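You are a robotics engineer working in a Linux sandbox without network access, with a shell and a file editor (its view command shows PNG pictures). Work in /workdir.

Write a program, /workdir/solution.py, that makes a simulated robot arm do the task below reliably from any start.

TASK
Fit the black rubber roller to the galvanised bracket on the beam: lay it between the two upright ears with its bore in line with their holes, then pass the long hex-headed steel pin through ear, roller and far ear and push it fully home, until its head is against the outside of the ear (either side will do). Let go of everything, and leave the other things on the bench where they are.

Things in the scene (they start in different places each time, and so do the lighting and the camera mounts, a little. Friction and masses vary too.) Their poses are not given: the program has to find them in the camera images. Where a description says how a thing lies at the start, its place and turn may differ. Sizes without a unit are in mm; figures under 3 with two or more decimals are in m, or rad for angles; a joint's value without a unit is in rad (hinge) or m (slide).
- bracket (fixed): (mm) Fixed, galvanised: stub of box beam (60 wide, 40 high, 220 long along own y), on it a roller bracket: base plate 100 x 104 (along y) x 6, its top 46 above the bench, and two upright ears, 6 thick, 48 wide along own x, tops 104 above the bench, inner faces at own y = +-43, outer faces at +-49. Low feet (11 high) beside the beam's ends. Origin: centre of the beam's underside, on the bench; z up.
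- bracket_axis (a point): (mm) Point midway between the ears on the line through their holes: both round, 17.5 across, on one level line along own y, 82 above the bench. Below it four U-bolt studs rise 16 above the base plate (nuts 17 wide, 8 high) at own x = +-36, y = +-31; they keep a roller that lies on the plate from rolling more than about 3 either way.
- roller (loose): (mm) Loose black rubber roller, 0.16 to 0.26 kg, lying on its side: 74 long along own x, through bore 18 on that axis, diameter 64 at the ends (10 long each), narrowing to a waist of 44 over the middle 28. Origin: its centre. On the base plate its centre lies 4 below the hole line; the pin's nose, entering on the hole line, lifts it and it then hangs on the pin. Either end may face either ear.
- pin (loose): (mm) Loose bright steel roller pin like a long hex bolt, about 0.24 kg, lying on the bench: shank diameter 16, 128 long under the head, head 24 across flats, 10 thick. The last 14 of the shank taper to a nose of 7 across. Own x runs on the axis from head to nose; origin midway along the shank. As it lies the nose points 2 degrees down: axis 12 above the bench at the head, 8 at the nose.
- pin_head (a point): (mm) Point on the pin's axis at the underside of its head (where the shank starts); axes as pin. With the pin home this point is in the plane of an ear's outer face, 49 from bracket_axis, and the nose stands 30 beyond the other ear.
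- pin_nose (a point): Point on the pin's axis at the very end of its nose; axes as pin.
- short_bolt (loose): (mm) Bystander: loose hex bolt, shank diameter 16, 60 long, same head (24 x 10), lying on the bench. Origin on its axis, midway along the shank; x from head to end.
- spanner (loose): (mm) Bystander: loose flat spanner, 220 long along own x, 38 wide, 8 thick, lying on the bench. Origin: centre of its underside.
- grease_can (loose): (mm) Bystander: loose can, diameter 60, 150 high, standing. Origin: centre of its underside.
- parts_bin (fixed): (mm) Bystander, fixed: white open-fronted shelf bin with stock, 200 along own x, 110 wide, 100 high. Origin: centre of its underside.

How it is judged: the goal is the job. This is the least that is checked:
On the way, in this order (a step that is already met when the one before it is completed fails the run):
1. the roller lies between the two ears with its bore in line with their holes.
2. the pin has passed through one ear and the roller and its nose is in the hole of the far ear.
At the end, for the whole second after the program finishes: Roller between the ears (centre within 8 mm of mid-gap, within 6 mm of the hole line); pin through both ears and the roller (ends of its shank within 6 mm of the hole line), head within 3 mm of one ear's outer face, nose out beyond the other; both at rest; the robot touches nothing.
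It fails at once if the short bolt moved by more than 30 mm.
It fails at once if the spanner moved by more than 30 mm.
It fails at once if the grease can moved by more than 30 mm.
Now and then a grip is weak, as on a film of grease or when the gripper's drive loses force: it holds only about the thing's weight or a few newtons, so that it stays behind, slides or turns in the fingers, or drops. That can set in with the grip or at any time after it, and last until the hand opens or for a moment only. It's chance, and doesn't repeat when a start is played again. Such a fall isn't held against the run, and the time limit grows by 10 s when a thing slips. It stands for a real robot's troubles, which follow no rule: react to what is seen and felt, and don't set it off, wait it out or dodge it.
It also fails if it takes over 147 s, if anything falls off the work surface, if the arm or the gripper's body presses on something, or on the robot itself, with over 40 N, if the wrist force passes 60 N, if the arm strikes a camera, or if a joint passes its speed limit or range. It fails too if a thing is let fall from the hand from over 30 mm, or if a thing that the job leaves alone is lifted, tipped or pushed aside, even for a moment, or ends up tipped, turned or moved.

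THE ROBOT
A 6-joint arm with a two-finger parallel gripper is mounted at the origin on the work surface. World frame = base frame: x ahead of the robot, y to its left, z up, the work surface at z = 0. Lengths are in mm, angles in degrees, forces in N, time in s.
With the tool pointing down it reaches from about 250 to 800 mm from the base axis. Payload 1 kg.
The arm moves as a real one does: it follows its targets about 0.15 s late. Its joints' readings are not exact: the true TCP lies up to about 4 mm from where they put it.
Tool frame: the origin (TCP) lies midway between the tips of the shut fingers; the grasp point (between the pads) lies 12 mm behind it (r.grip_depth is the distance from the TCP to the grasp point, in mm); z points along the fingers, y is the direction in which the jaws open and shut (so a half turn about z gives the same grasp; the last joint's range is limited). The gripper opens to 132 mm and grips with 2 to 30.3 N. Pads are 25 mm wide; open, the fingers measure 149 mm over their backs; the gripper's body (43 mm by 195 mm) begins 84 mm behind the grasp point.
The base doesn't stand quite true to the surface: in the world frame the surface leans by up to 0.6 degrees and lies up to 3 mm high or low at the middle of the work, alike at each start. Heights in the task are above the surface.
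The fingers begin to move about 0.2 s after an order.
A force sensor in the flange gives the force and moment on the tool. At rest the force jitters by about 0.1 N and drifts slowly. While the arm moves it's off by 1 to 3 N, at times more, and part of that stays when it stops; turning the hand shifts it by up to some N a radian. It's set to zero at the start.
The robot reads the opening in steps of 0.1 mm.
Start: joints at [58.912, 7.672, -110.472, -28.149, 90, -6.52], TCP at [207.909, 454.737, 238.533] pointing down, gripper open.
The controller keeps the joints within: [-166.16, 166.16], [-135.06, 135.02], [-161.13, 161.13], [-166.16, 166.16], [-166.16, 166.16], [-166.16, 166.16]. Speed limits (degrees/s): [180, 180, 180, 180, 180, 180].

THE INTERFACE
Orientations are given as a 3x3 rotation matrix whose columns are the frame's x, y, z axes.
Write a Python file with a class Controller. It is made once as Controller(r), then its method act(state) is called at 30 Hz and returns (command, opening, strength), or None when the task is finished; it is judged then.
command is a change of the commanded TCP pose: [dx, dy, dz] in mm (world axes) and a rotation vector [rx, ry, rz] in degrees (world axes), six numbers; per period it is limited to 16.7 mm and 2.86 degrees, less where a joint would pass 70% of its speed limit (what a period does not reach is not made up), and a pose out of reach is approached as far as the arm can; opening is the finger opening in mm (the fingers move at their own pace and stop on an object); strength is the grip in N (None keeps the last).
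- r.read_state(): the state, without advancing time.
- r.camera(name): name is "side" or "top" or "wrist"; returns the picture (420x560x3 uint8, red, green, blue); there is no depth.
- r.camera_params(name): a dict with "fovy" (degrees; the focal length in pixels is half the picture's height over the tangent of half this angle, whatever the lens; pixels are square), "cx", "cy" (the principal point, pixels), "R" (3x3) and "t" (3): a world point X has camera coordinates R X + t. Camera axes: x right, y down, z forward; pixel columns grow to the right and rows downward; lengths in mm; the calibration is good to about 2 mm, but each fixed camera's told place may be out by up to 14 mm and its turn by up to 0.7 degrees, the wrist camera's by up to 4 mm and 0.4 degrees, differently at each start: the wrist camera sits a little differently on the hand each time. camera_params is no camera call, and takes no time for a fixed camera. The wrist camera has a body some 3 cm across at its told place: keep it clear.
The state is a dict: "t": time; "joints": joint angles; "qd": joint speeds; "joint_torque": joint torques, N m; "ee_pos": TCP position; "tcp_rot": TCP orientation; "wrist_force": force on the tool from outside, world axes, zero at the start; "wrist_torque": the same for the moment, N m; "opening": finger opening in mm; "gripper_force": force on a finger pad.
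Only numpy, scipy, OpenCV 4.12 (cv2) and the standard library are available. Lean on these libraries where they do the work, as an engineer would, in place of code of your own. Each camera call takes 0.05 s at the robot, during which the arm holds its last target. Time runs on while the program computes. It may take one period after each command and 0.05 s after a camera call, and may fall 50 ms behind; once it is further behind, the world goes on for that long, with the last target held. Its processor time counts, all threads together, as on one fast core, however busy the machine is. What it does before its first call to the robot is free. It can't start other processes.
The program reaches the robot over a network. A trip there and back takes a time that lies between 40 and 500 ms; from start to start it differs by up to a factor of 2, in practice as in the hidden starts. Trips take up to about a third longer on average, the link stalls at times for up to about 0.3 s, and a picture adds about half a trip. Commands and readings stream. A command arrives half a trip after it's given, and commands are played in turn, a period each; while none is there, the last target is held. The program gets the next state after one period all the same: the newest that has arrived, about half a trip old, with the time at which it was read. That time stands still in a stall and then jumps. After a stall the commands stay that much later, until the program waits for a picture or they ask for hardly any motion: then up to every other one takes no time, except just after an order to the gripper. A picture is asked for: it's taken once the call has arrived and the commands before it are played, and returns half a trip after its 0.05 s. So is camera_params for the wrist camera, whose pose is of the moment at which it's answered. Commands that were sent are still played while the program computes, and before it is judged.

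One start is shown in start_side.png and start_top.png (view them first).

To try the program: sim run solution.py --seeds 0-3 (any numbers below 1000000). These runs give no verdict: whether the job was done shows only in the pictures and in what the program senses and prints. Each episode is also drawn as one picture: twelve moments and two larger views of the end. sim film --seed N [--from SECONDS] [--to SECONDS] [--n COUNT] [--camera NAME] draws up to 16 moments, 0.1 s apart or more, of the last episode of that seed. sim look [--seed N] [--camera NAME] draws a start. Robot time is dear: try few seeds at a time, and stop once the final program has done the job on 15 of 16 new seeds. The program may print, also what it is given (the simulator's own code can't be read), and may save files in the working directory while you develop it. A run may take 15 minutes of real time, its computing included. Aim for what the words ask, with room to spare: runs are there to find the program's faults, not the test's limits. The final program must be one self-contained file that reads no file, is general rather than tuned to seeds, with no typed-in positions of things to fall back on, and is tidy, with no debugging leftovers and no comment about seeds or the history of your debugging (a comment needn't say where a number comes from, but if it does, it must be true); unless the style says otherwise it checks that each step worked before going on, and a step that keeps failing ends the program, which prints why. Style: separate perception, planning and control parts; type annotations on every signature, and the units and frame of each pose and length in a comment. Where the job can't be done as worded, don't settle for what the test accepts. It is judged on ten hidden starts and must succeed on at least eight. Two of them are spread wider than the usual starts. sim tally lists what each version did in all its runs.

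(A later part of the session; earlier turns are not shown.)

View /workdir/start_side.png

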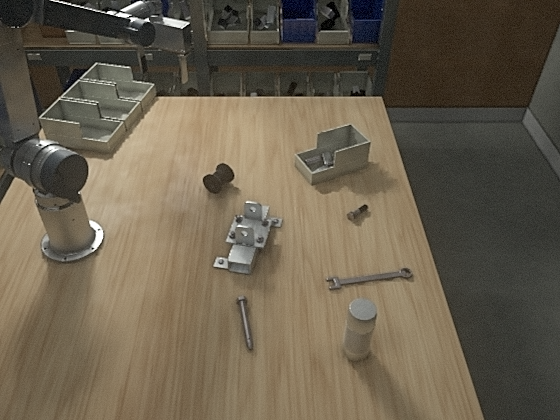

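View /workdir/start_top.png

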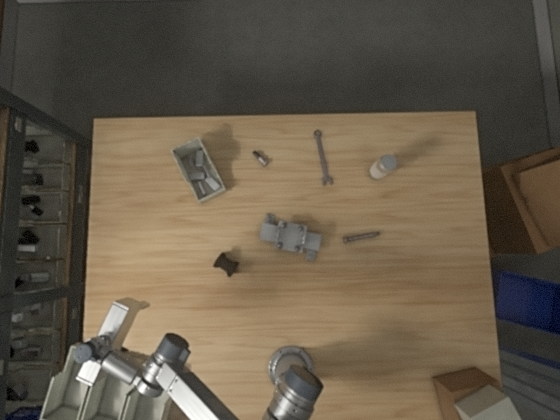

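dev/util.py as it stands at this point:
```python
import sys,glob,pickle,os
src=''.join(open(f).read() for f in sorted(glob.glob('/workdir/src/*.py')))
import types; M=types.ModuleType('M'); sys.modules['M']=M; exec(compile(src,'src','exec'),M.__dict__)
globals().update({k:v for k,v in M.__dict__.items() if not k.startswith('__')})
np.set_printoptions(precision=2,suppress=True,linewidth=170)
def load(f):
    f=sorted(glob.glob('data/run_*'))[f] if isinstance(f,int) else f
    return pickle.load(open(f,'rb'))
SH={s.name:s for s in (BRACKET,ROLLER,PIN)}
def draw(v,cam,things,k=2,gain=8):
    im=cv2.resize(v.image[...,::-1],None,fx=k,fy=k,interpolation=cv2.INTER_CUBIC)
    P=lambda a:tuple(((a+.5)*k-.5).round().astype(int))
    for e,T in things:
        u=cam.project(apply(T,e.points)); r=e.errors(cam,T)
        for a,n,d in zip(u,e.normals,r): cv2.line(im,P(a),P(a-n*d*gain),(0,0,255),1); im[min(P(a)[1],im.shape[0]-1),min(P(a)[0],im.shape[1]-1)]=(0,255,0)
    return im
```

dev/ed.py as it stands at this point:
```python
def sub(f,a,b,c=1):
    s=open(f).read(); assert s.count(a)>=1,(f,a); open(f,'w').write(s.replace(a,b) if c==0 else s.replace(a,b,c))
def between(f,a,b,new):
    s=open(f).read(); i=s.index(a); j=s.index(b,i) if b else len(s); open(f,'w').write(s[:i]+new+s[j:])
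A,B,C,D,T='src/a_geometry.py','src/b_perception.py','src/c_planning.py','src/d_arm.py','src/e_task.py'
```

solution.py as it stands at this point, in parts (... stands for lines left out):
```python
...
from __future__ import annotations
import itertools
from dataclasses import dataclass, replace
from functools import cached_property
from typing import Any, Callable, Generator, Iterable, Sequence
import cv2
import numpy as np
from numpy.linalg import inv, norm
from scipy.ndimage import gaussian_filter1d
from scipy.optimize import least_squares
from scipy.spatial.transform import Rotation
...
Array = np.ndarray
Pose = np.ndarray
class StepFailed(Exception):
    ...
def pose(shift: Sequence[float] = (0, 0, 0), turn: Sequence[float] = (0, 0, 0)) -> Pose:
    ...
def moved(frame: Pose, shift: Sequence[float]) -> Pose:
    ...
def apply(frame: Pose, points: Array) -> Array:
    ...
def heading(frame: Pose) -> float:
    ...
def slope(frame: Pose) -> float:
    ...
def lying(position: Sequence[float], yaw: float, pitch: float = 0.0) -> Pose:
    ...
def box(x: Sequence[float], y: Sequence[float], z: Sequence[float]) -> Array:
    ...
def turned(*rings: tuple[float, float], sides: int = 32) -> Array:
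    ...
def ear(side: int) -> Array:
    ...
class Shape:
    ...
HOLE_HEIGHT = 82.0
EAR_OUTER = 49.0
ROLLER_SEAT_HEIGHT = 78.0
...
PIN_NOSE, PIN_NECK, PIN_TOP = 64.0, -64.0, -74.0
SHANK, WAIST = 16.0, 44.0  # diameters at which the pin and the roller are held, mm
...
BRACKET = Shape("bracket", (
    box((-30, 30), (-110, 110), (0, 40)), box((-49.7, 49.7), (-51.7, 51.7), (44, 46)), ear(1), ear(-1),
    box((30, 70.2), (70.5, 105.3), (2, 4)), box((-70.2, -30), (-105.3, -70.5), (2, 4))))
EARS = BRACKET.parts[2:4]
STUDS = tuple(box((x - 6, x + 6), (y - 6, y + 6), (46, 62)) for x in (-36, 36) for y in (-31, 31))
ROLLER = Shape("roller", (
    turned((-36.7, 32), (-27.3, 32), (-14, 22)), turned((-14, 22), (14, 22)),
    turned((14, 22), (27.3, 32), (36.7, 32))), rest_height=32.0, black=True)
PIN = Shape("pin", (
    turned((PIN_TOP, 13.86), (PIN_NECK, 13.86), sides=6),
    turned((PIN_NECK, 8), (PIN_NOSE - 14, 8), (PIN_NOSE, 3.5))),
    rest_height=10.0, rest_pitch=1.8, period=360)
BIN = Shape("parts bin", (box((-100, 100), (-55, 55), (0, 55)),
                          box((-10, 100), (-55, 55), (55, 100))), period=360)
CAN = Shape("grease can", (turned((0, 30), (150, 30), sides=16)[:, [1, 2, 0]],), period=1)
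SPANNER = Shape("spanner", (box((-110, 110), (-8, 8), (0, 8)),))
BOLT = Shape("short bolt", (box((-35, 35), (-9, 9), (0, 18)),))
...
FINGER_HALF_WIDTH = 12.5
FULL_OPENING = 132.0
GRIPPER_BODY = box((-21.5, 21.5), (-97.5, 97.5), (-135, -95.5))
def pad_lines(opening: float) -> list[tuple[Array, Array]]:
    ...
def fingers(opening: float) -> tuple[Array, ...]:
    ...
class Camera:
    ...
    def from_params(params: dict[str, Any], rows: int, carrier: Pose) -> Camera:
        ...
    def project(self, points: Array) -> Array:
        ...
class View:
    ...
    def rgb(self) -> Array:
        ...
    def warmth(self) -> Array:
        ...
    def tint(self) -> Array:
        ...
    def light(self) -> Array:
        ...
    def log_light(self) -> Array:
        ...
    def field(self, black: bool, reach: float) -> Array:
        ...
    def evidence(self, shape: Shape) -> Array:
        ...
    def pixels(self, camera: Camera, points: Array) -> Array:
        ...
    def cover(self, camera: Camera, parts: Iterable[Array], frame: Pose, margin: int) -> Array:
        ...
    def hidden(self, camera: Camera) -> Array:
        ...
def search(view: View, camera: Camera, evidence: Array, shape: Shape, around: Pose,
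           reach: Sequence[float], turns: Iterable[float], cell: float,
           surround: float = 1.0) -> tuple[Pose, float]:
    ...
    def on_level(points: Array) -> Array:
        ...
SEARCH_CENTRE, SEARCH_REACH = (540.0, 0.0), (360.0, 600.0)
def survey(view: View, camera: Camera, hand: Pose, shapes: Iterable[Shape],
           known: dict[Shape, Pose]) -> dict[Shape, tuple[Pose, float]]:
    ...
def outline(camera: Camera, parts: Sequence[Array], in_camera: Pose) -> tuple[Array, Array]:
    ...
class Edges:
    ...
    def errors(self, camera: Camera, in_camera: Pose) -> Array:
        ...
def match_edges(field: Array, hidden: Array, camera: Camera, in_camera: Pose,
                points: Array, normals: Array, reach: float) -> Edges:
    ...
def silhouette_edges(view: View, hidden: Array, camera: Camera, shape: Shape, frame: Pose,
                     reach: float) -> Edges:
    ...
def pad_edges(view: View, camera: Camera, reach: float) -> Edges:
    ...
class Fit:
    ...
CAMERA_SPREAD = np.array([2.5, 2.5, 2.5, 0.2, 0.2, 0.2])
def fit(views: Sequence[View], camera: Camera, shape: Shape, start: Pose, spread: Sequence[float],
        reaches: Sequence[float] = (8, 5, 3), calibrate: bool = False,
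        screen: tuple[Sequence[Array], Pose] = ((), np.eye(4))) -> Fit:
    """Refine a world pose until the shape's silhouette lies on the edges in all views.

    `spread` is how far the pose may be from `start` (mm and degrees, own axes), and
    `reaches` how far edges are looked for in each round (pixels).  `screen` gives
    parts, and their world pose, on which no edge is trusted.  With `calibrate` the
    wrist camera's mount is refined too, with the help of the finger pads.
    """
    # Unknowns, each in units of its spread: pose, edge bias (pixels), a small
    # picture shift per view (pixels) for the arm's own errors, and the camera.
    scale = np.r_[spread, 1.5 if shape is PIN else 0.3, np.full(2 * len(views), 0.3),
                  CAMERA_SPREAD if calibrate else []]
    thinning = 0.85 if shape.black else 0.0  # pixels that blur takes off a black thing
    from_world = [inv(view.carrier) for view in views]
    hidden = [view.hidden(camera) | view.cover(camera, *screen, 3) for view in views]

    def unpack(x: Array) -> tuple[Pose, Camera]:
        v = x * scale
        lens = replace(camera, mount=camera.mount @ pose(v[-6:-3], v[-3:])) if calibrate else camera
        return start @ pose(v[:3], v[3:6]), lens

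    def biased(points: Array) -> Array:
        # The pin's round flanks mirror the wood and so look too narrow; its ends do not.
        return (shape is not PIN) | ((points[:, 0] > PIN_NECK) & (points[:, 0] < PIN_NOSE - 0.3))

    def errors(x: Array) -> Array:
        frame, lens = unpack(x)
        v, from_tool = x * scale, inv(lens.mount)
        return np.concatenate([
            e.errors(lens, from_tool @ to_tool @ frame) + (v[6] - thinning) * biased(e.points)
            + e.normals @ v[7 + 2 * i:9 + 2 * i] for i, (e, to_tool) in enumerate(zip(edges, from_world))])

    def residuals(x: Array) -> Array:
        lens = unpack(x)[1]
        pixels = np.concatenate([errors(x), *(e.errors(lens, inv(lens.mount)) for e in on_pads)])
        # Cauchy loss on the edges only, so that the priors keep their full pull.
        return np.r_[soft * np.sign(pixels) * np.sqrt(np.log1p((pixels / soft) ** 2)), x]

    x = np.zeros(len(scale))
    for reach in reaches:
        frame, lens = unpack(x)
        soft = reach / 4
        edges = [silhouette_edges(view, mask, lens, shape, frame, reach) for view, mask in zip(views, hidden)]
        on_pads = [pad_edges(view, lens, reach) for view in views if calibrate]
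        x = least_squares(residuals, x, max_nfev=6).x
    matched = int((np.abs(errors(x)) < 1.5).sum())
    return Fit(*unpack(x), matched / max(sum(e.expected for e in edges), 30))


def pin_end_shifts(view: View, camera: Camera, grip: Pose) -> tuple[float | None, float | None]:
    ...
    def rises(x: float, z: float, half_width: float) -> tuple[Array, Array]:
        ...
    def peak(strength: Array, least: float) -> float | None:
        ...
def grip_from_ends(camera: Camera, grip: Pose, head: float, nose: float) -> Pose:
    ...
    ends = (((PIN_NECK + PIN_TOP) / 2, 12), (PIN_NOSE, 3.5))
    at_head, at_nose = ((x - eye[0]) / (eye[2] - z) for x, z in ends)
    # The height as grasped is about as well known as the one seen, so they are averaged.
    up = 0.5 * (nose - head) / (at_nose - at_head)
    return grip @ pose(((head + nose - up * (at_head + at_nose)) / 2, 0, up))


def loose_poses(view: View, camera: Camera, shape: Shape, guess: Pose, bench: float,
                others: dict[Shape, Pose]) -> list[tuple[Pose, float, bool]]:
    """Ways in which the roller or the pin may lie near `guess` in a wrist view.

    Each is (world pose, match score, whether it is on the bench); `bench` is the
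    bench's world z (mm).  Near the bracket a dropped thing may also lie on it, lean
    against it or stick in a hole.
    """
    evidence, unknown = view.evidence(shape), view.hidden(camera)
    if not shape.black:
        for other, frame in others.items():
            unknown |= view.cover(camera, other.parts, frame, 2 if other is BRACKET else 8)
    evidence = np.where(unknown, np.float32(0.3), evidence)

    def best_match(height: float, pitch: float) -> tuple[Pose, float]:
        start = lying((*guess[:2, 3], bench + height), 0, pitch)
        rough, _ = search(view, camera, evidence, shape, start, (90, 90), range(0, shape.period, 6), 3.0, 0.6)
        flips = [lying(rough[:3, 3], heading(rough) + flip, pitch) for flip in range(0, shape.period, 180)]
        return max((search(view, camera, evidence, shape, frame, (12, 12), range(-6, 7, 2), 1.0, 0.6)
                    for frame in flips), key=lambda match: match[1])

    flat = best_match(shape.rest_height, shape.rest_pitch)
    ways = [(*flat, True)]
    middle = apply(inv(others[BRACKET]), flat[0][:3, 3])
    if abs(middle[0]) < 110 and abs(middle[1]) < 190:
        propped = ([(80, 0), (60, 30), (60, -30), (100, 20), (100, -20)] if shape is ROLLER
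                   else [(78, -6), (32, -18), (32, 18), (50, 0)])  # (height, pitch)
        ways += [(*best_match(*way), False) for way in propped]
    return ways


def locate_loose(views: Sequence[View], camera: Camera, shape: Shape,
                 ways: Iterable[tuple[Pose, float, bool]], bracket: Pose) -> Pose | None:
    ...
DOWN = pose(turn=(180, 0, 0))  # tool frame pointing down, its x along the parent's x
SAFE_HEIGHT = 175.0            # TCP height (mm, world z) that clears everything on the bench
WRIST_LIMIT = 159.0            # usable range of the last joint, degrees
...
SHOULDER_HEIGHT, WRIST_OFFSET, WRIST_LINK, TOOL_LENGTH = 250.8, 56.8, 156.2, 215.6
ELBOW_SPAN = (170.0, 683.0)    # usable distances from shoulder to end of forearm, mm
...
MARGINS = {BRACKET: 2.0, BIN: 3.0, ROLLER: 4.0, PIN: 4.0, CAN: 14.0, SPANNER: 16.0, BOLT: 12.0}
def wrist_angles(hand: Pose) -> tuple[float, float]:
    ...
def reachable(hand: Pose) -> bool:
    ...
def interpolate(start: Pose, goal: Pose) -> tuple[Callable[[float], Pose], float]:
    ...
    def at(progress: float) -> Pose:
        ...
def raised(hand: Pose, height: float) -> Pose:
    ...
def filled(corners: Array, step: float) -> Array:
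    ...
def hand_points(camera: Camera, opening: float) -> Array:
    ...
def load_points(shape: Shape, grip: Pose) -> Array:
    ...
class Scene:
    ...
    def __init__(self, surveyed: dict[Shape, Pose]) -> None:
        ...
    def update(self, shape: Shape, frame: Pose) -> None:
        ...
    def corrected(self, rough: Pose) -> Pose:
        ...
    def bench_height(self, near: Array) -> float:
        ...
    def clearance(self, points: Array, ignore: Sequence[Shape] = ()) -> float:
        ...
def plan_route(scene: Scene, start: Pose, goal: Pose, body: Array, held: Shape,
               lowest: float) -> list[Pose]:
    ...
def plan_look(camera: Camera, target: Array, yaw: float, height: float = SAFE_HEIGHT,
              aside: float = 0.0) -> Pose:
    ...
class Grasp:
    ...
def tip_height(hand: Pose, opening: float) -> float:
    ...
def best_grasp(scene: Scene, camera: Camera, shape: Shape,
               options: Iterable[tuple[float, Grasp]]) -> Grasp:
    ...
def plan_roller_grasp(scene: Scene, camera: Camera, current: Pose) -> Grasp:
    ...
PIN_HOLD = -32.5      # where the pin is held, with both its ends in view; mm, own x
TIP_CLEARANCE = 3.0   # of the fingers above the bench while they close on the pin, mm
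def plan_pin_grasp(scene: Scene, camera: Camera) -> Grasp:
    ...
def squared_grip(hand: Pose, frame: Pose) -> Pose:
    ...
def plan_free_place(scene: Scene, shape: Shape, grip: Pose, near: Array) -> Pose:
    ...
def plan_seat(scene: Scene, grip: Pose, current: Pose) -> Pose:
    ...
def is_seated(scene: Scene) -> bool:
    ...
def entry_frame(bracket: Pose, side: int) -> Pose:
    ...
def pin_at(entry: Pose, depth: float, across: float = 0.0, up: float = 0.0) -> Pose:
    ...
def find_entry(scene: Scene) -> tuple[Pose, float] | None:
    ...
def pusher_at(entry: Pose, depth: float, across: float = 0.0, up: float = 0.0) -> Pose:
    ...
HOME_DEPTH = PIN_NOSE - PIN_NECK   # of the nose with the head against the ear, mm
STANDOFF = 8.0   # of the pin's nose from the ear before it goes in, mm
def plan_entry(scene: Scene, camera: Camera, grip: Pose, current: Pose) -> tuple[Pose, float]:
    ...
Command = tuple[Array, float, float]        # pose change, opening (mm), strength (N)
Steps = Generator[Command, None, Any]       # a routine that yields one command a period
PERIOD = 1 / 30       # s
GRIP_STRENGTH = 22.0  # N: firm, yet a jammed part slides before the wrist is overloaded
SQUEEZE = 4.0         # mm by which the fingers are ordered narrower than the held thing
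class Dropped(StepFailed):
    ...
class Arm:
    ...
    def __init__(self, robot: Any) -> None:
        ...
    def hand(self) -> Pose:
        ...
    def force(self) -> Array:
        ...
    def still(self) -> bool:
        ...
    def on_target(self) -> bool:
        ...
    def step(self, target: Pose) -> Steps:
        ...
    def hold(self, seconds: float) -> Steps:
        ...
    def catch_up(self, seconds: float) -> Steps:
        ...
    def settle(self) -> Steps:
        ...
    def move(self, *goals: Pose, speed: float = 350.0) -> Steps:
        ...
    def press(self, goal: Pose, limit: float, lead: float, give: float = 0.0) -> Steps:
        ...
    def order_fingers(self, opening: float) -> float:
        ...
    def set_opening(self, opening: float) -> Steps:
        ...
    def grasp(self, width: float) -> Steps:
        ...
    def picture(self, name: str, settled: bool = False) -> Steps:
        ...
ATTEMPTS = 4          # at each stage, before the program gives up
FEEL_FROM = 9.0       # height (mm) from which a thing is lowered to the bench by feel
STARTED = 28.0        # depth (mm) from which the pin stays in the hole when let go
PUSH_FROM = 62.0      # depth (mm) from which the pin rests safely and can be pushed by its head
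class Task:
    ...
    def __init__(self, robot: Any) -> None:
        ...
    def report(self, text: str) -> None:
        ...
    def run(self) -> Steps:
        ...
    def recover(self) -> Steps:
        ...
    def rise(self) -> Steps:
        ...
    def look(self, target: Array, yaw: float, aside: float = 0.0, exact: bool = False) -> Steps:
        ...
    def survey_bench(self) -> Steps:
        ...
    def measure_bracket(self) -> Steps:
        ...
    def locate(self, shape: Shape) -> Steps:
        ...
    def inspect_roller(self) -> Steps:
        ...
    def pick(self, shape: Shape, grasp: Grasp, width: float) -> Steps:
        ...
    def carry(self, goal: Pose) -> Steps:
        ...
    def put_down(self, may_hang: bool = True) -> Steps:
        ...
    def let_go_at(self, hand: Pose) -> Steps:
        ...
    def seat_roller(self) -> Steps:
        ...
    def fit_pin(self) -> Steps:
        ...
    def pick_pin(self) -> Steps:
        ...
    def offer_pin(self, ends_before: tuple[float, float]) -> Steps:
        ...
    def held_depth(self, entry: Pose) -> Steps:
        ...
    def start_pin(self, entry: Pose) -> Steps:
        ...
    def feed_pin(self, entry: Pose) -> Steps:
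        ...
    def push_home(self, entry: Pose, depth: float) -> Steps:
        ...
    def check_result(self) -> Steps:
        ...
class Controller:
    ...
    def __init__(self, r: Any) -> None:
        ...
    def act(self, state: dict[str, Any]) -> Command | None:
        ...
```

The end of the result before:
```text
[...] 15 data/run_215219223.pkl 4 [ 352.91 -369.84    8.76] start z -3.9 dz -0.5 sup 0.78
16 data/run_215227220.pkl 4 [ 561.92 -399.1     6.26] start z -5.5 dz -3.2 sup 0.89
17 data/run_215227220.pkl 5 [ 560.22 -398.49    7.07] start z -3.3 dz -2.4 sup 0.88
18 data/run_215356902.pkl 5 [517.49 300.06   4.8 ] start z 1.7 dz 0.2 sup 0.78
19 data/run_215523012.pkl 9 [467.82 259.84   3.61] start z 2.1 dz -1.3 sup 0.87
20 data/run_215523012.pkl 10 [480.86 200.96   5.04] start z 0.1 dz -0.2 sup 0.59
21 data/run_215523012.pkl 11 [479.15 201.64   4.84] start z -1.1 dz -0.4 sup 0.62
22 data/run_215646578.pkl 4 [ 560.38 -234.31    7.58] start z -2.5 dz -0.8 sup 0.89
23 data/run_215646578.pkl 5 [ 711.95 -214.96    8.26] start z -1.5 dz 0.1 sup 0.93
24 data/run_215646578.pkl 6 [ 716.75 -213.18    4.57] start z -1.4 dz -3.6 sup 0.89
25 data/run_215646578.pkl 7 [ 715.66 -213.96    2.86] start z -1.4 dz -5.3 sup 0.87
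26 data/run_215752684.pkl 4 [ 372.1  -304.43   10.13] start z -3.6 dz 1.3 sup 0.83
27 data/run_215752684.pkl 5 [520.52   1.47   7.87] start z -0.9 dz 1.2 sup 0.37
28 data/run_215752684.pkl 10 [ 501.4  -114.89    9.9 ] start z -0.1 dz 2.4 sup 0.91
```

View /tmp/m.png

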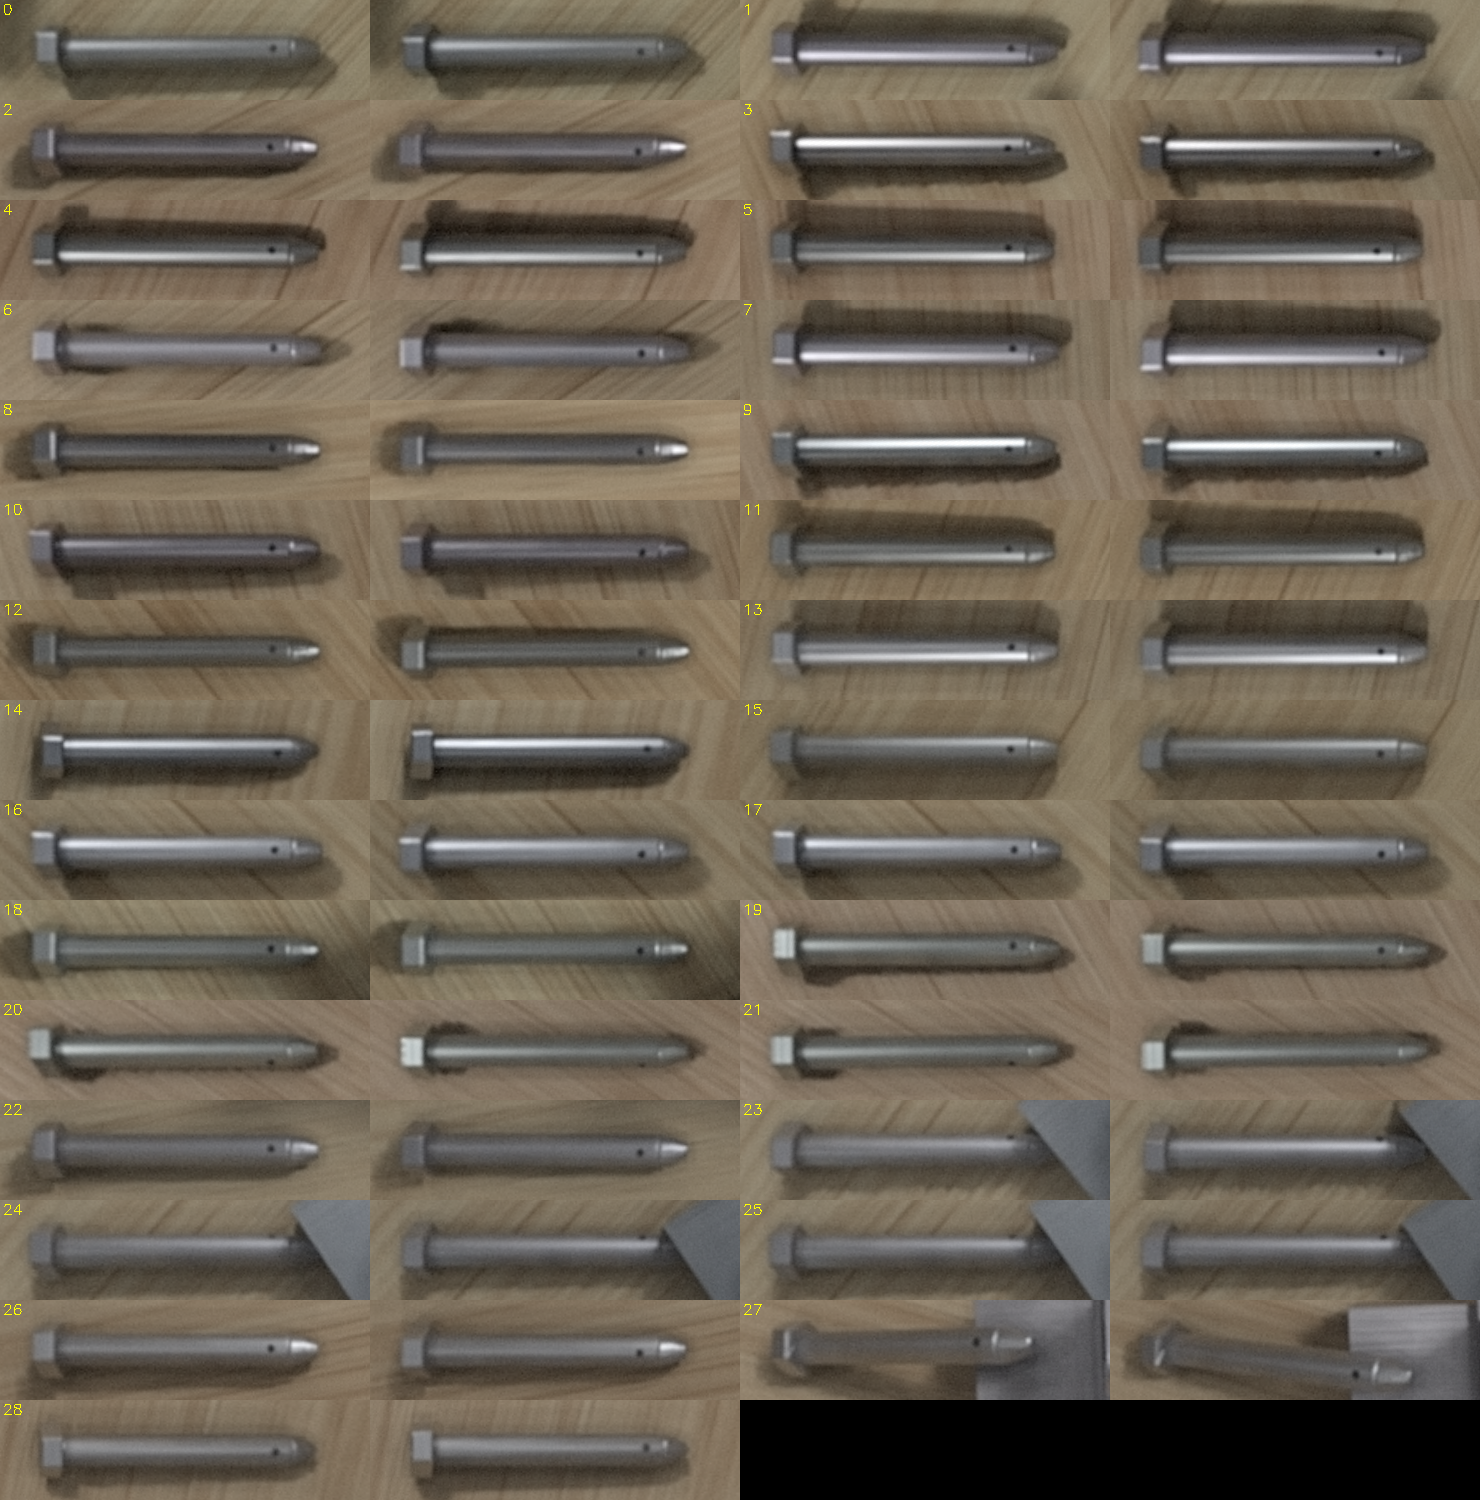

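```bash
cd /workdir; sim film --seed 16 --from 36 --to 40.5 --n 4 --camera wrist; sim film --seed 16 --from 70.2 --to 70.3 --n 1 --camera wrist;  python3 -c "
import cv2,glob
for f in sorted(glob.glob('pics/part_*16.png')): print(f,cv2.imread(f).shape)"; ls data/look | head -5; ls data/look | wc -l
```

```text
picture: /workdir/pics/part_3_16.png
picture: /workdir/pics/part_4_16.png
pics/part_2_16.png (900, 1200, 3)
pics/part_3_16.png (900, 1200, 3)
pics/part_4_16.png (450, 1200, 3)
top_100.png
top_101.png
top_102.png
top_103.png
top_104.png
143
```

View /workdir/pics/part_3_16.png

View /workdir/pics/part_4_16.png

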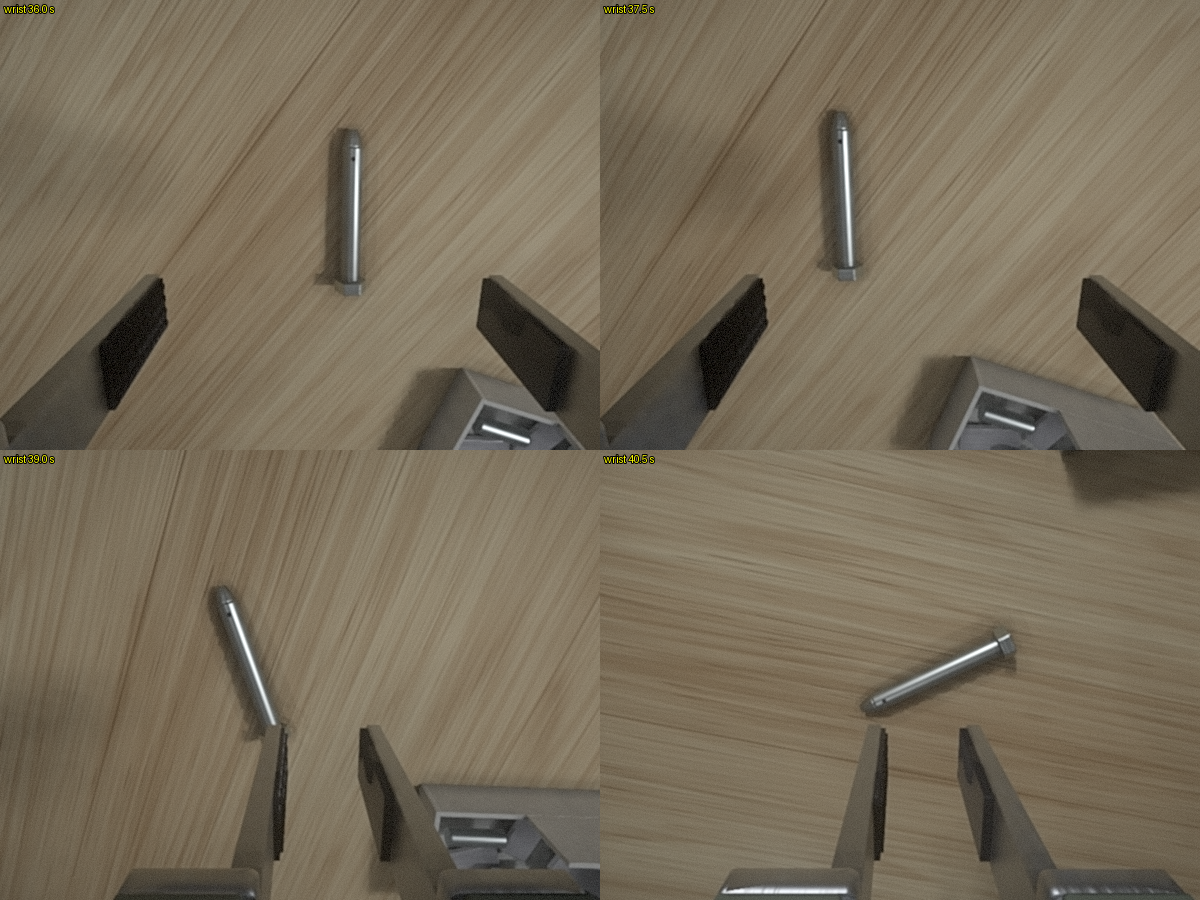

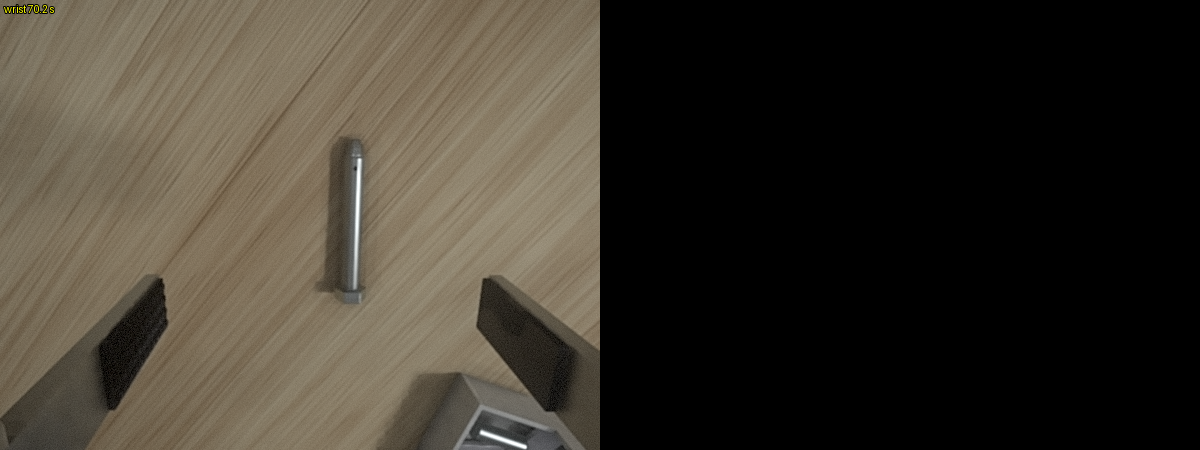

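```bash
cd /workdir; cat > dev/t20.py <<'E'
import sys;sys.path.insert(0,'dev')
from util import *
items=pickle.load(open('/tmp/pins.pkl','rb'))
F0=items[13][2]; c0=Camera(*F0['cam'][:3]); car=F0['views'][0][1]
a=cv2.imread('pics/part_3_16.png'); b=cv2.imread('pics/part_4_16.png')
extra=[View(cv2.resize(i[...,::-1],(560,420),interpolation=cv2.INTER_AREA),car,132.) for i in (a[:450,:600],a[:450,600:],b[:450,:600])]
cases=[]
for n,(f,i,F,br) in enumerate(items):
    if n==27: continue
    for vv in F['views']: cases.append((n,View(*vv),Camera(*F['cam'][:3]),F['frame'],br))
for v in extra:
    g=F0['frame']; best=None
    s=lying(g[:3,3],heading(car),1.8)
    T,sc=search(v,c0,v.evidence(PIN)*~v.hidden(c0),PIN,s,(90,90),range(-12,12,2),1.,.6)
    T=fit([v],c0,PIN,T,(5,5,1,.01,.3,5),(8,5,4)).frame
    cases.append((99,v,c0,T,items[13][3]))
pickle.dump([(n,(v.image,v.carrier,v.opening),(c.mount,c.focal,c.centre),T,br) for n,v,c,T,br in cases],open('/tmp/cases.pkl','wb'))
tiles=[]
for n,v,c,T,br in cases:
    ev=np.where(v.hidden(c),np.float32(.3),v.evidence(PIN))
    sc=[search(v,c,ev,PIN,lying(T[:3,3],heading(T)+fl,1.8),(12,12),range(-6,7,2),1.,.6)[1] for fl in (0,180)]
    x,y=np.meshgrid(np.arange(-85,75,.5),np.arange(-20,20,.5))
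    px=v.pixels(c,apply(T,np.c_[x.ravel(),y.ravel(),0*x.ravel()+4])).astype(np.float32).reshape(*x.shape,2)
    e=cv2.remap(ev,px,None,cv2.INTER_LINEAR)
    print(n,'%.3f %.3f  %.3f'%(*sc,sc[0]-sc[1]))
    tiles.append(e*255)
while len(tiles)%4: tiles.append(tiles[0]*0)
cv2.imwrite('/tmp/m.png',np.vstack([np.hstack(tiles[i:i+4]) for i in range(0,len(tiles),4)]))
E
python3 dev/t20.py | paste - - - -
```

View /tmp/m.png

```text
0 0.687 0.670  0.018	0 0.746 0.706  0.041	1 0.760 0.731  0.029	1 0.741 0.720  0.021
2 0.645 0.616  0.029	2 0.673 0.633  0.040	3 0.690 0.676  0.014	3 0.696 0.676  0.020
4 0.706 0.680  0.025	4 0.703 0.674  0.029	5 0.707 0.669  0.037	5 0.694 0.658  0.036
6 0.746 0.719  0.027	6 0.749 0.721  0.028	7 0.772 0.724  0.047	7 0.756 0.717  0.040
8 0.650 0.612  0.038	8 0.654 0.616  0.038	9 0.741 0.711  0.030	9 0.746 0.716  0.030
10 0.699 0.662  0.036	10 0.710 0.676  0.035	11 0.693 0.656  0.037	11 0.686 0.647  0.039
12 0.612 0.586  0.026	12 0.633 0.600  0.033	13 0.790 0.738  0.052	13 0.783 0.738  0.045
14 0.778 0.690  0.088	14 0.771 0.687  0.085	15 0.710 0.684  0.026	15 0.717 0.687  0.030
16 0.801 0.760  0.040	16 0.825 0.774  0.051	17 0.800 0.757  0.043	17 0.821 0.777  0.044
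18 0.674 0.635  0.039	18 0.689 0.642  0.047	19 0.640 0.618  0.022	19 0.639 0.614  0.025
20 0.638 0.591  0.047	20 0.629 0.603  0.026	21 0.642 0.618  0.024	21 0.638 0.615  0.023
22 0.709 0.671  0.039	22 0.749 0.715  0.035	23 0.723 0.712  0.011	23 0.765 0.734  0.031
24 0.722 0.692  0.030	24 0.742 0.738  0.004	25 0.733 0.702  0.032	25 0.743 0.734  0.009
26 0.681 0.650  0.032	26 0.713 0.672  0.041	28 0.673 0.604  0.068	28 0.661 0.602  0.059
99 0.636 0.609  0.027	99 0.693 0.660  0.033	99 0.624 0.594  0.030	
[ WARN:0@3.495] global loadsave.cpp:1063 imwrite_ Unsupported depth image for selected encoder is fallbacked to CV_8U.
```

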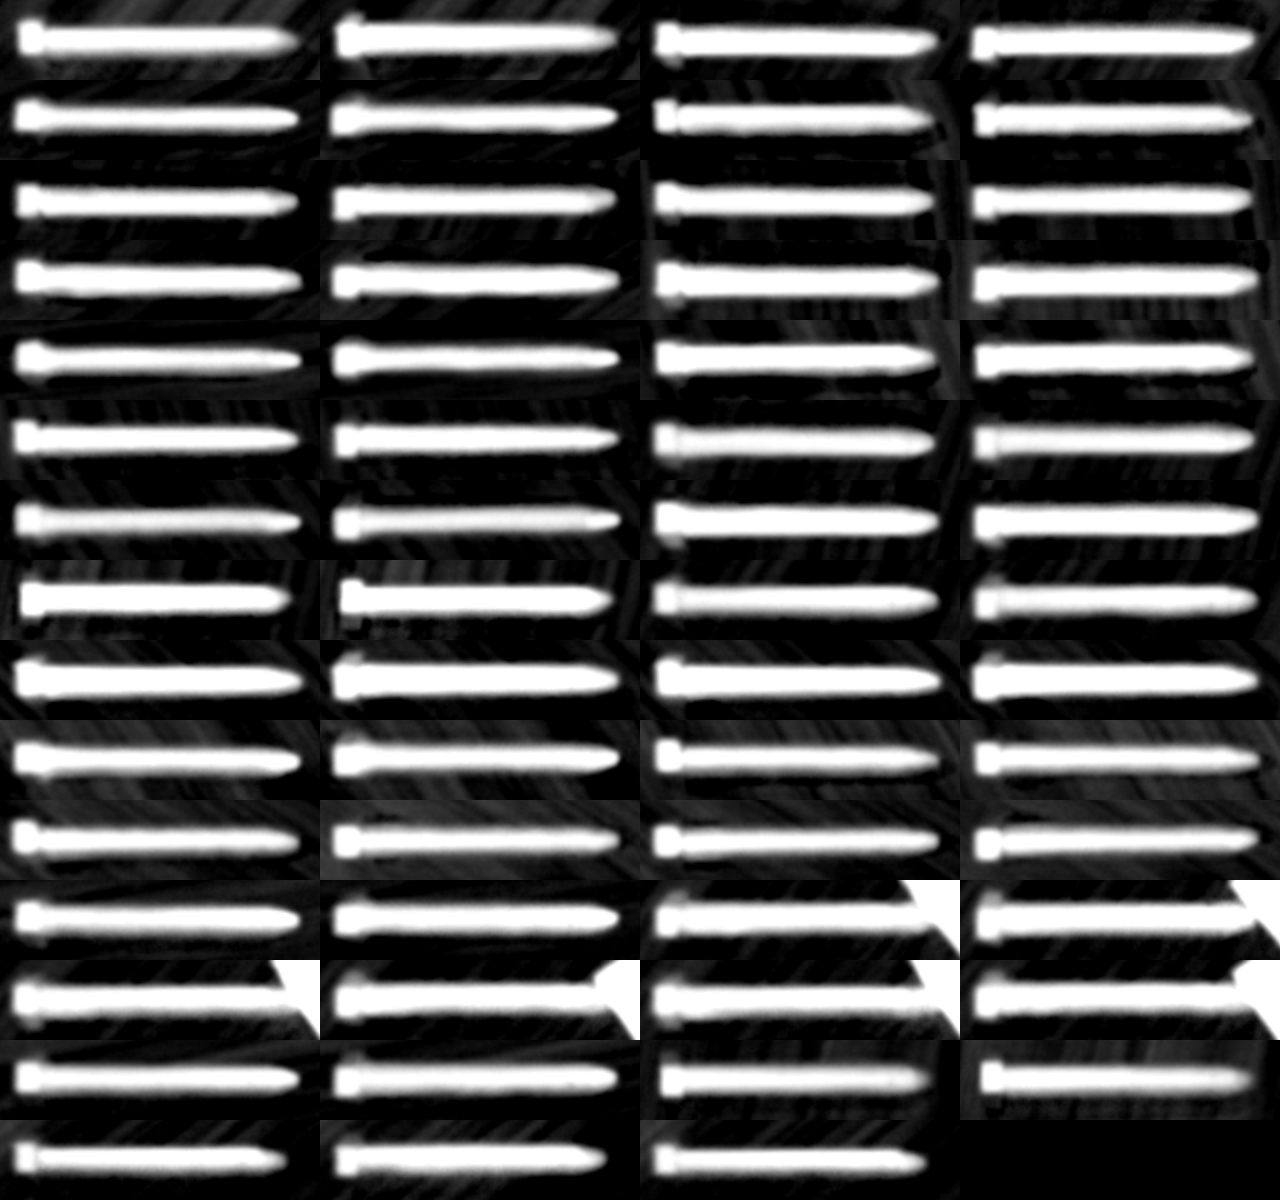

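```bash
cd /workdir; cat > dev/t21.py <<'E'
import sys;sys.path.insert(0,'dev')
from util import *
rng=np.random.default_rng(0); bad=0;tot=0
for n,v,c,T,br in pickle.load(open('/tmp/cases.pkl','rb')):
    v=View(*v);c=Camera(*c)
    if n in(23,24,25): oth={BRACKET:br}
    else: oth={BRACKET:pose((2000,0,0))}
    k=0
    for r in range(12 if n==99 else 3):
        g=moved(T,[*rng.uniform(-15,15,2),0])
        w=loose_poses(v,c,PIN,g,T[2,3]-10+rng.uniform(-5,5),oth)[0][0]
        k+=w[:3,0]@T[:3,0]<0.9; tot+=1
    if k: print(n,k)
    bad+=k
print(bad,tot)
E
python3 dev/t21.py
python3 - <<'E'
import sys;sys.path.insert(0,'dev')
from ed import *
sub(B,'''        flips = [lying(rough[:3, 3], heading(rough) + flip, pitch) for flip in range(0, shape.period, 180)]
''','''        flips = [lying(apply(rough, centre), heading(rough) + flip, pitch) @ pose(-centre)
                 for flip in range(0, shape.period, 180)]
''')
sub(B,'''    evidence = np.where(unknown, np.float32(0.3), evidence)
''','''    evidence = np.where(unknown, np.float32(0.3), evidence)
    vertices = np.vstack(shape.parts)
    centre = (vertices.min(0) + vertices.max(0)) / 2
''')
E
python3 dev/t21.py
```

```text
3 1
3 1
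5 1
5 2
9 1
15 2
23 1
24 2
25 1
99 12
99 7
99 10
41 204
3 1
5 1
23 2
24 2
99 12
99 11
99 11
40 204
```

```bash
cd /workdir; cat > dev/t22.py <<'E'
import sys;sys.path.insert(0,'dev')
from util import *
S0=M.search
def s(*a):
    r=S0(*a); print('   ',a[4][:3,3],'%.1f'%heading(a[4]),'->',r[0][:3,3],'%.1f %.3f'%(heading(r[0]),r[1])); return r
M.search=s
for n,v,c,T,br in pickle.load(open('/tmp/cases.pkl','rb')):
    if n not in (99,5): continue
    v=View(*v);c=Camera(*c); print(n,T[:3,3],heading(T))
    loose_poses(v,c,PIN,T,T[2,3]-10,{BRACKET:pose((2000,0,0))})
E
python3 dev/t22.py
```

```text
5 [460.95  61.47   8.09] 7.467038432968847
    [460.95  61.47   8.09] 0.0 -> [457.95  61.47   8.09] 6.0 0.669
    [457.95  61.47   8.09] 6.0 -> [458.95  61.47   8.09] 8.0 0.706
    [448.01  60.43   8.09] -174.0 -> [441.01  58.43   8.09] -172.0 0.700
5 [460.95  61.47   8.09] 7.467038432968847
    [460.95  61.47   8.09] 0.0 -> [457.95  61.47   8.09] 6.0 0.663
    [457.95  61.47   8.09] 6.0 -> [457.95  61.47   8.09] 8.0 0.694
    [448.01  60.43   8.09] -174.0 -> [441.01  59.43   8.09] -174.0 0.687
99 [ 451.42 -333.38    8.12] -12.999081160000822
    [ 451.42 -333.38    8.12] 0.0 -> [ 433.42 -330.38    8.12] 168.0 0.614
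    [ 433.42 -330.38    8.12] 168.0 -> [ 430.42 -329.38    8.12] 168.0 0.637
    [ 443.19 -332.46    8.12] -12.0 -> [ 448.19 -333.46    8.12] -14.0 0.627
99 [ 484.79 -252.69    8.12] -12.960952835843717
    [ 484.79 -252.69    8.12] 0.0 -> [ 481.79 -252.69    8.12] -12.0 0.665
    [ 481.79 -252.69    8.12] -12.0 -> [ 482.79 -252.69    8.12] -14.0 0.687
    [ 472.01 -250.61    8.12] 168.0 -> [ 466.01 -248.61    8.12] 166.0 0.695
99 [ 444.14 -333.93    8.24] -13.832077354624841
    [ 444.14 -333.93    8.24] 0.0 -> [ 420.14 -327.93    8.24] 168.0 0.596
    [ 420.14 -327.93    8.24] 168.0 -> [ 423.14 -328.93    8.24] 166.0 0.625
    [ 429.92 -330.01    8.24] -12.0 -> [ 440.92 -333.01    8.24] -14.0 0.619
```

```bash
cd /workdir; python3 - <<'E'
import sys;sys.path.insert(0,'dev')
from ed import *
sub(B,'''    vertices = np.vstack(shape.parts)
    centre = (vertices.min(0) + vertices.max(0)) / 2
''','')
between(B,'''        flips = [lying(apply(rough, centre)''','''    flat = best_match''','''        fine, score = search(view, camera, evidence, shape, rough, (12, 12), range(-6, 7, 2), 1.0, 0.6)
        if shape is PIN:
            fine = pin_way_round(view, camera, np.where(unknown, np.float32(np.nan), evidence), fine)
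        return lying(fine[:3, 3], heading(fine), slope(fine) if abs(pitch) > 5 else pitch), score

''')
sub(B,'''def loose_poses(''','''def pin_way_round(view: View, camera: Camera, evidence: Array, frame: Pose) -> Pose:
    """The pin's world pose `frame`, slid or turned end for end to suit the widths seen along it.

    `evidence` is NaN where the pin would be hidden or could not be told from other things.
    """
    along = np.arange(-105.0, 96.0)
    x, y = np.meshgrid(along, np.arange(-13.0, 14.0))
    pixels = view.pixels(camera, apply(frame, np.c_[x.ravel(), y.ravel(), np.zeros(x.size)]))
    widths = cv2.remap(evidence, pixels.reshape(*x.shape, 2).astype(np.float32), None, cv2.INTER_LINEAR).sum(0)
    seen = np.isfinite(widths)
    on_shank = seen & (np.abs(along) < 50)
    if not on_shank.any():
        return frame
    widths = widths[seen] / max(float(np.median(widths[on_shank])), 1.0)
    # Own x, and the width that shows there relative to the shank's.
    stations, model = np.transpose([(PIN_TOP - 2, 0), (PIN_TOP + 2, 1.3), (PIN_NECK - 1, 1.3), (PIN_NECK + 3, 1),
                                    (PIN_NOSE - 14, 1), (PIN_NOSE - 2, 0.45), (PIN_NOSE + 1, 0)])
    sign, shift = min(itertools.product((1, -1), range(-30, 21)), key=lambda way: norm(
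        widths - np.interp(way[0] * (along[seen] - way[1]), stations, model)))
    return frame @ pose((shift, 0, 0), (0, 0, 90 - 90 * sign))


def loose_poses(''')
E
python3 dev/t21.py
cat > dev/t23.py <<'E'
import sys;sys.path.insert(0,'dev')
from util import *
import inspect
out=[]
for n,v,c,T,br in pickle.load(open('/tmp/cases.pkl','rb')):
    v=View(*v);c=Camera(*c)
    ev=np.where(v.hidden(c)|(v.cover(c,BRACKET.parts,br,2) if n!=99 else False),np.float32(np.nan),v.evidence(PIN))
    rec=[]; n0=M.norm
    M.norm=lambda a:(rec.append(n0(a)) or rec[-1])
    r=pin_way_round(v,c,ev,T); M.norm=n0
    rec=np.array(rec).reshape(2,-1).min(1); print(n,rec,'%.0f'%(inv(T)@r)[0,3])
E
python3 dev/t23.py | paste - - - -
```

```text
0 204
0 [1.41 2.43] -3	0 [1.34 2.71] -4	1 [1.51 2.56] -4	1 [1.92 2.63] -6
2 [2.03 3.05] -4	2 [2.08 3.12] -6	3 [1.15 2.33] -5	3 [1.12 2.49] -5
4 [0.98 2.44] -4	4 [1.33 2.59] -6	5 [1.43 2.31] -5	5 [1.53 2.31] -6
6 [1.77 2.81] -4	6 [1.84 2.79] -6	7 [2.03 2.87] -4	7 [2.27 2.96] -6
8 [2.25 3.32] -4	8 [2.07 3.25] -5	9 [1.87 2.8 ] -4	9 [1.63 2.65] -4
10 [2.12 3.12] -6	10 [1.63 2.74] -5	11 [1.43 2.58] -5	11 [1.47 2.59] -5
12 [2.32 3.34] -4	12 [2.26 3.31] -5	13 [1.52 2.66] -5	13 [1.55 2.52] -5
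14 [1.44 2.59] -1	14 [1.58 2.67] -1	15 [1.59 2.43] -5	15 [1.5  2.59] -5
16 [2.01 3.04] -4	16 [1.84 2.94] -5	17 [1.91 3.03] -4	17 [1.64 2.78] -5
18 [2.27 3.11] -5	18 [2.05 3.08] -5	19 [2.15 3.04] -5	19 [2.39 3.14] -5
20 [2.26 3.31] -7	20 [3.04 3.71] -6	21 [2.29 3.25] -6	21 [2.37 3.24] -5
22 [2.17 2.86] -4	22 [1.71 2.47] -4	23 [0.85 1.47] -6	23 [1.03 1.77] -4
24 [1.26 2.01] -6	24 [1.1 1.8] -5	25 [1.5  2.09] -6	25 [1.04 1.79] -5
26 [1.75 2.71] -4	26 [1.61 2.62] -4	28 [0.75 2.22] -1	28 [1.38 2.43] -1
99 [1.69 2.48] -6	99 [1.55 2.44] -5	99 [1.88 2.55] -7
```

```bash
cd /workdir; python3 - <<'E'
import sys;sys.path.insert(0,'dev')
from ed import *
sub(B,"np.c_[x.ravel(), y.ravel(), np.zeros(x.size)]))\n    widths","np.c_[x.ravel(), y.ravel(), np.full(x.size, SHANK / 2)]))\n    widths")
sub(B,"(PIN_TOP + 2, 1.3), (PIN_NECK - 1, 1.3), (PIN_NECK + 3, 1)","(PIN_TOP + 2, 1.4), (PIN_NECK, 1.4), (PIN_NECK + 6, 1)")
E
python3 dev/t23.py | paste - - - - -; python3 dev/t21.py
cat > dev/t24.py <<'E'
import sys;sys.path.insert(0,'dev')
import util; from util import *
items=pickle.load(open('/tmp/pins.pkl','rb'))
import types
for sh,sz in ((.3,2.5),(.8,2.5),(1.5,2.5),(.3,1.),(.8,1.5)):
    m=types.ModuleType('m2'); sys.modules['m2']=m; exec(util.src.replace('np.full(2 * len(views), 0.3)','np.full(2 * len(views), %f)'%sh),m.__dict__)
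    o=[];s=[]
    for n,(f,i,F,br) in enumerate(items):
        if n==27 or n<4: continue
        sp=list(F['spread']); sp[2]=sz
        r=m.fit([m.View(*v) for v in F['views']],m.Camera(*F['cam'][:3]),m.PIN,F['start'],sp,*F['a'],**F['k']).frame
        o.append(r[2,3]-10+3.3+.007*r[1,3]); s.append(F['start'][2,3]-10+3.3+.007*r[1,3])
    o=np.array(o); print(sh,sz,'mean %.1f sd %.1f'%(o.mean(),o.std()),o.round(1))
print(np.round(s,1))
E
python3 dev/t24.py
```

```text
0 [1.34 2.58] 0	0 [1.2  2.97] -1	1 [1.15 2.61] -1	1 [1.61 2.59] -3	2 [1.28 2.94] -1
2 [1.34 3.  ] -3	3 [1.2  2.54] -2	3 [1.11 2.73] -2	4 [0.75 2.62] -1	4 [1.01 2.74] -2
5 [1.26 2.4 ] -2	5 [1.44 2.37] -3	6 [1.21 2.82] -1	6 [1.45 2.78] -3	7 [1.53 2.8 ] -1
7 [1.85 2.9 ] -2	8 [1.52 3.2 ] 0	8 [1.24 3.1 ] -2	9 [1.62 2.88] -1	9 [1.54 2.8 ] -2
10 [1.94 3.22] -2	10 [1.51 2.92] -2	11 [0.94 2.57] -2	11 [1.12 2.64] -2	12 [1.49 3.13] -1
12 [1.45 3.09] -1	13 [0.91 2.66] -1	13 [1.07 2.56] -2	14 [1.82 2.86] -2	14 [1.83 2.88] -2
15 [1.39 2.52] -1	15 [1.24 2.66] -2	16 [1.47 3.03] -1	16 [1.2  2.89] -2	17 [1.34 3.01] -1
17 [1.07 2.8 ] -2	18 [1.63 3.01] -1	18 [1.3  2.97] -2	19 [1.98 3.1 ] -2	19 [2.14 3.14] -2
20 [1.75 3.21] -2	20 [2.91 3.77] -2	21 [1.94 3.27] -2	21 [2.14 3.26] -2	22 [1.63 2.73] -1
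22 [1.1  2.37] -1	23 [1.   1.47] -1	23 [0.88 1.85] -2	24 [1.   2.14] -2	24 [0.95 1.78] -2
25 [1.24 2.19] -2	25 [0.9  1.76] -2	26 [1.05 2.62] -1	26 [0.94 2.52] -1	28 [1.25 2.54] -2
28 [1.58 2.67] -2	99 [2.29 2.9 ] -3	99 [2.21 2.95] -2	99 [2.29 2.82] -3	
0 204
0.3 2.5 mean -0.9 sd 1.8 [-1.1  1.8 -0.8 -0.5 -2.8  1.  -3.5  0.6 -1.2 -0.4 -0.8 -0.5 -3.2 -2.4  0.2 -1.3 -0.2 -0.4 -0.8  0.1 -3.6 -5.3  1.3  2.4]
0.8 2.5 mean -1.0 sd 1.6 [-1.1  1.1 -0.9 -1.5 -1.5 -1.1 -4.6  1.3 -0.6 -1.4 -0.9 -2.  -4.8 -3.2  2.4 -1.2 -0.   0.1 -1.  -0.5 -1.8 -2.4  0.5  0.3]
1.5 2.5 mean -1.0 sd 1.8 [-0.6  0.9 -1.5 -1.7 -0.8 -2.3 -4.7  1.3  0.2 -1.5 -0.9 -2.1 -5.  -4.6  2.9 -0.8  0.4  0.3 -1.1 -0.2 -1.2 -1.6  0.3 -0.4]
0.3 1.0 mean -0.8 sd 1.7 [ 1.3  0.5 -1.4 -0.9 -0.2  1.6 -4.1  1.3 -0.5 -1.6  1.1 -2.2 -4.8 -2.8  1.   0.7 -0.1 -0.9 -1.5 -1.1 -2.3 -3.  -1.2  1. ]
0.8 1.5 mean -0.8 sd 1.8 [ 1.4  0.5 -1.2 -1.5 -0.4  0.6 -4.5  1.5  0.3 -1.5  0.9 -3.1 -5.2 -3.2  2.1  0.1  0.2 -0.3 -1.4 -1.  -1.7 -1.9 -1.2  0.2]
[ 3.2 -0.5 -2.4 -1.4  1.4  2.  -4.4  2.   0.4 -2.7  2.7 -3.9 -5.5 -3.3  1.7  2.1  0.1 -1.1 -2.5 -1.5 -1.4 -1.4 -3.6 -0.1]
```

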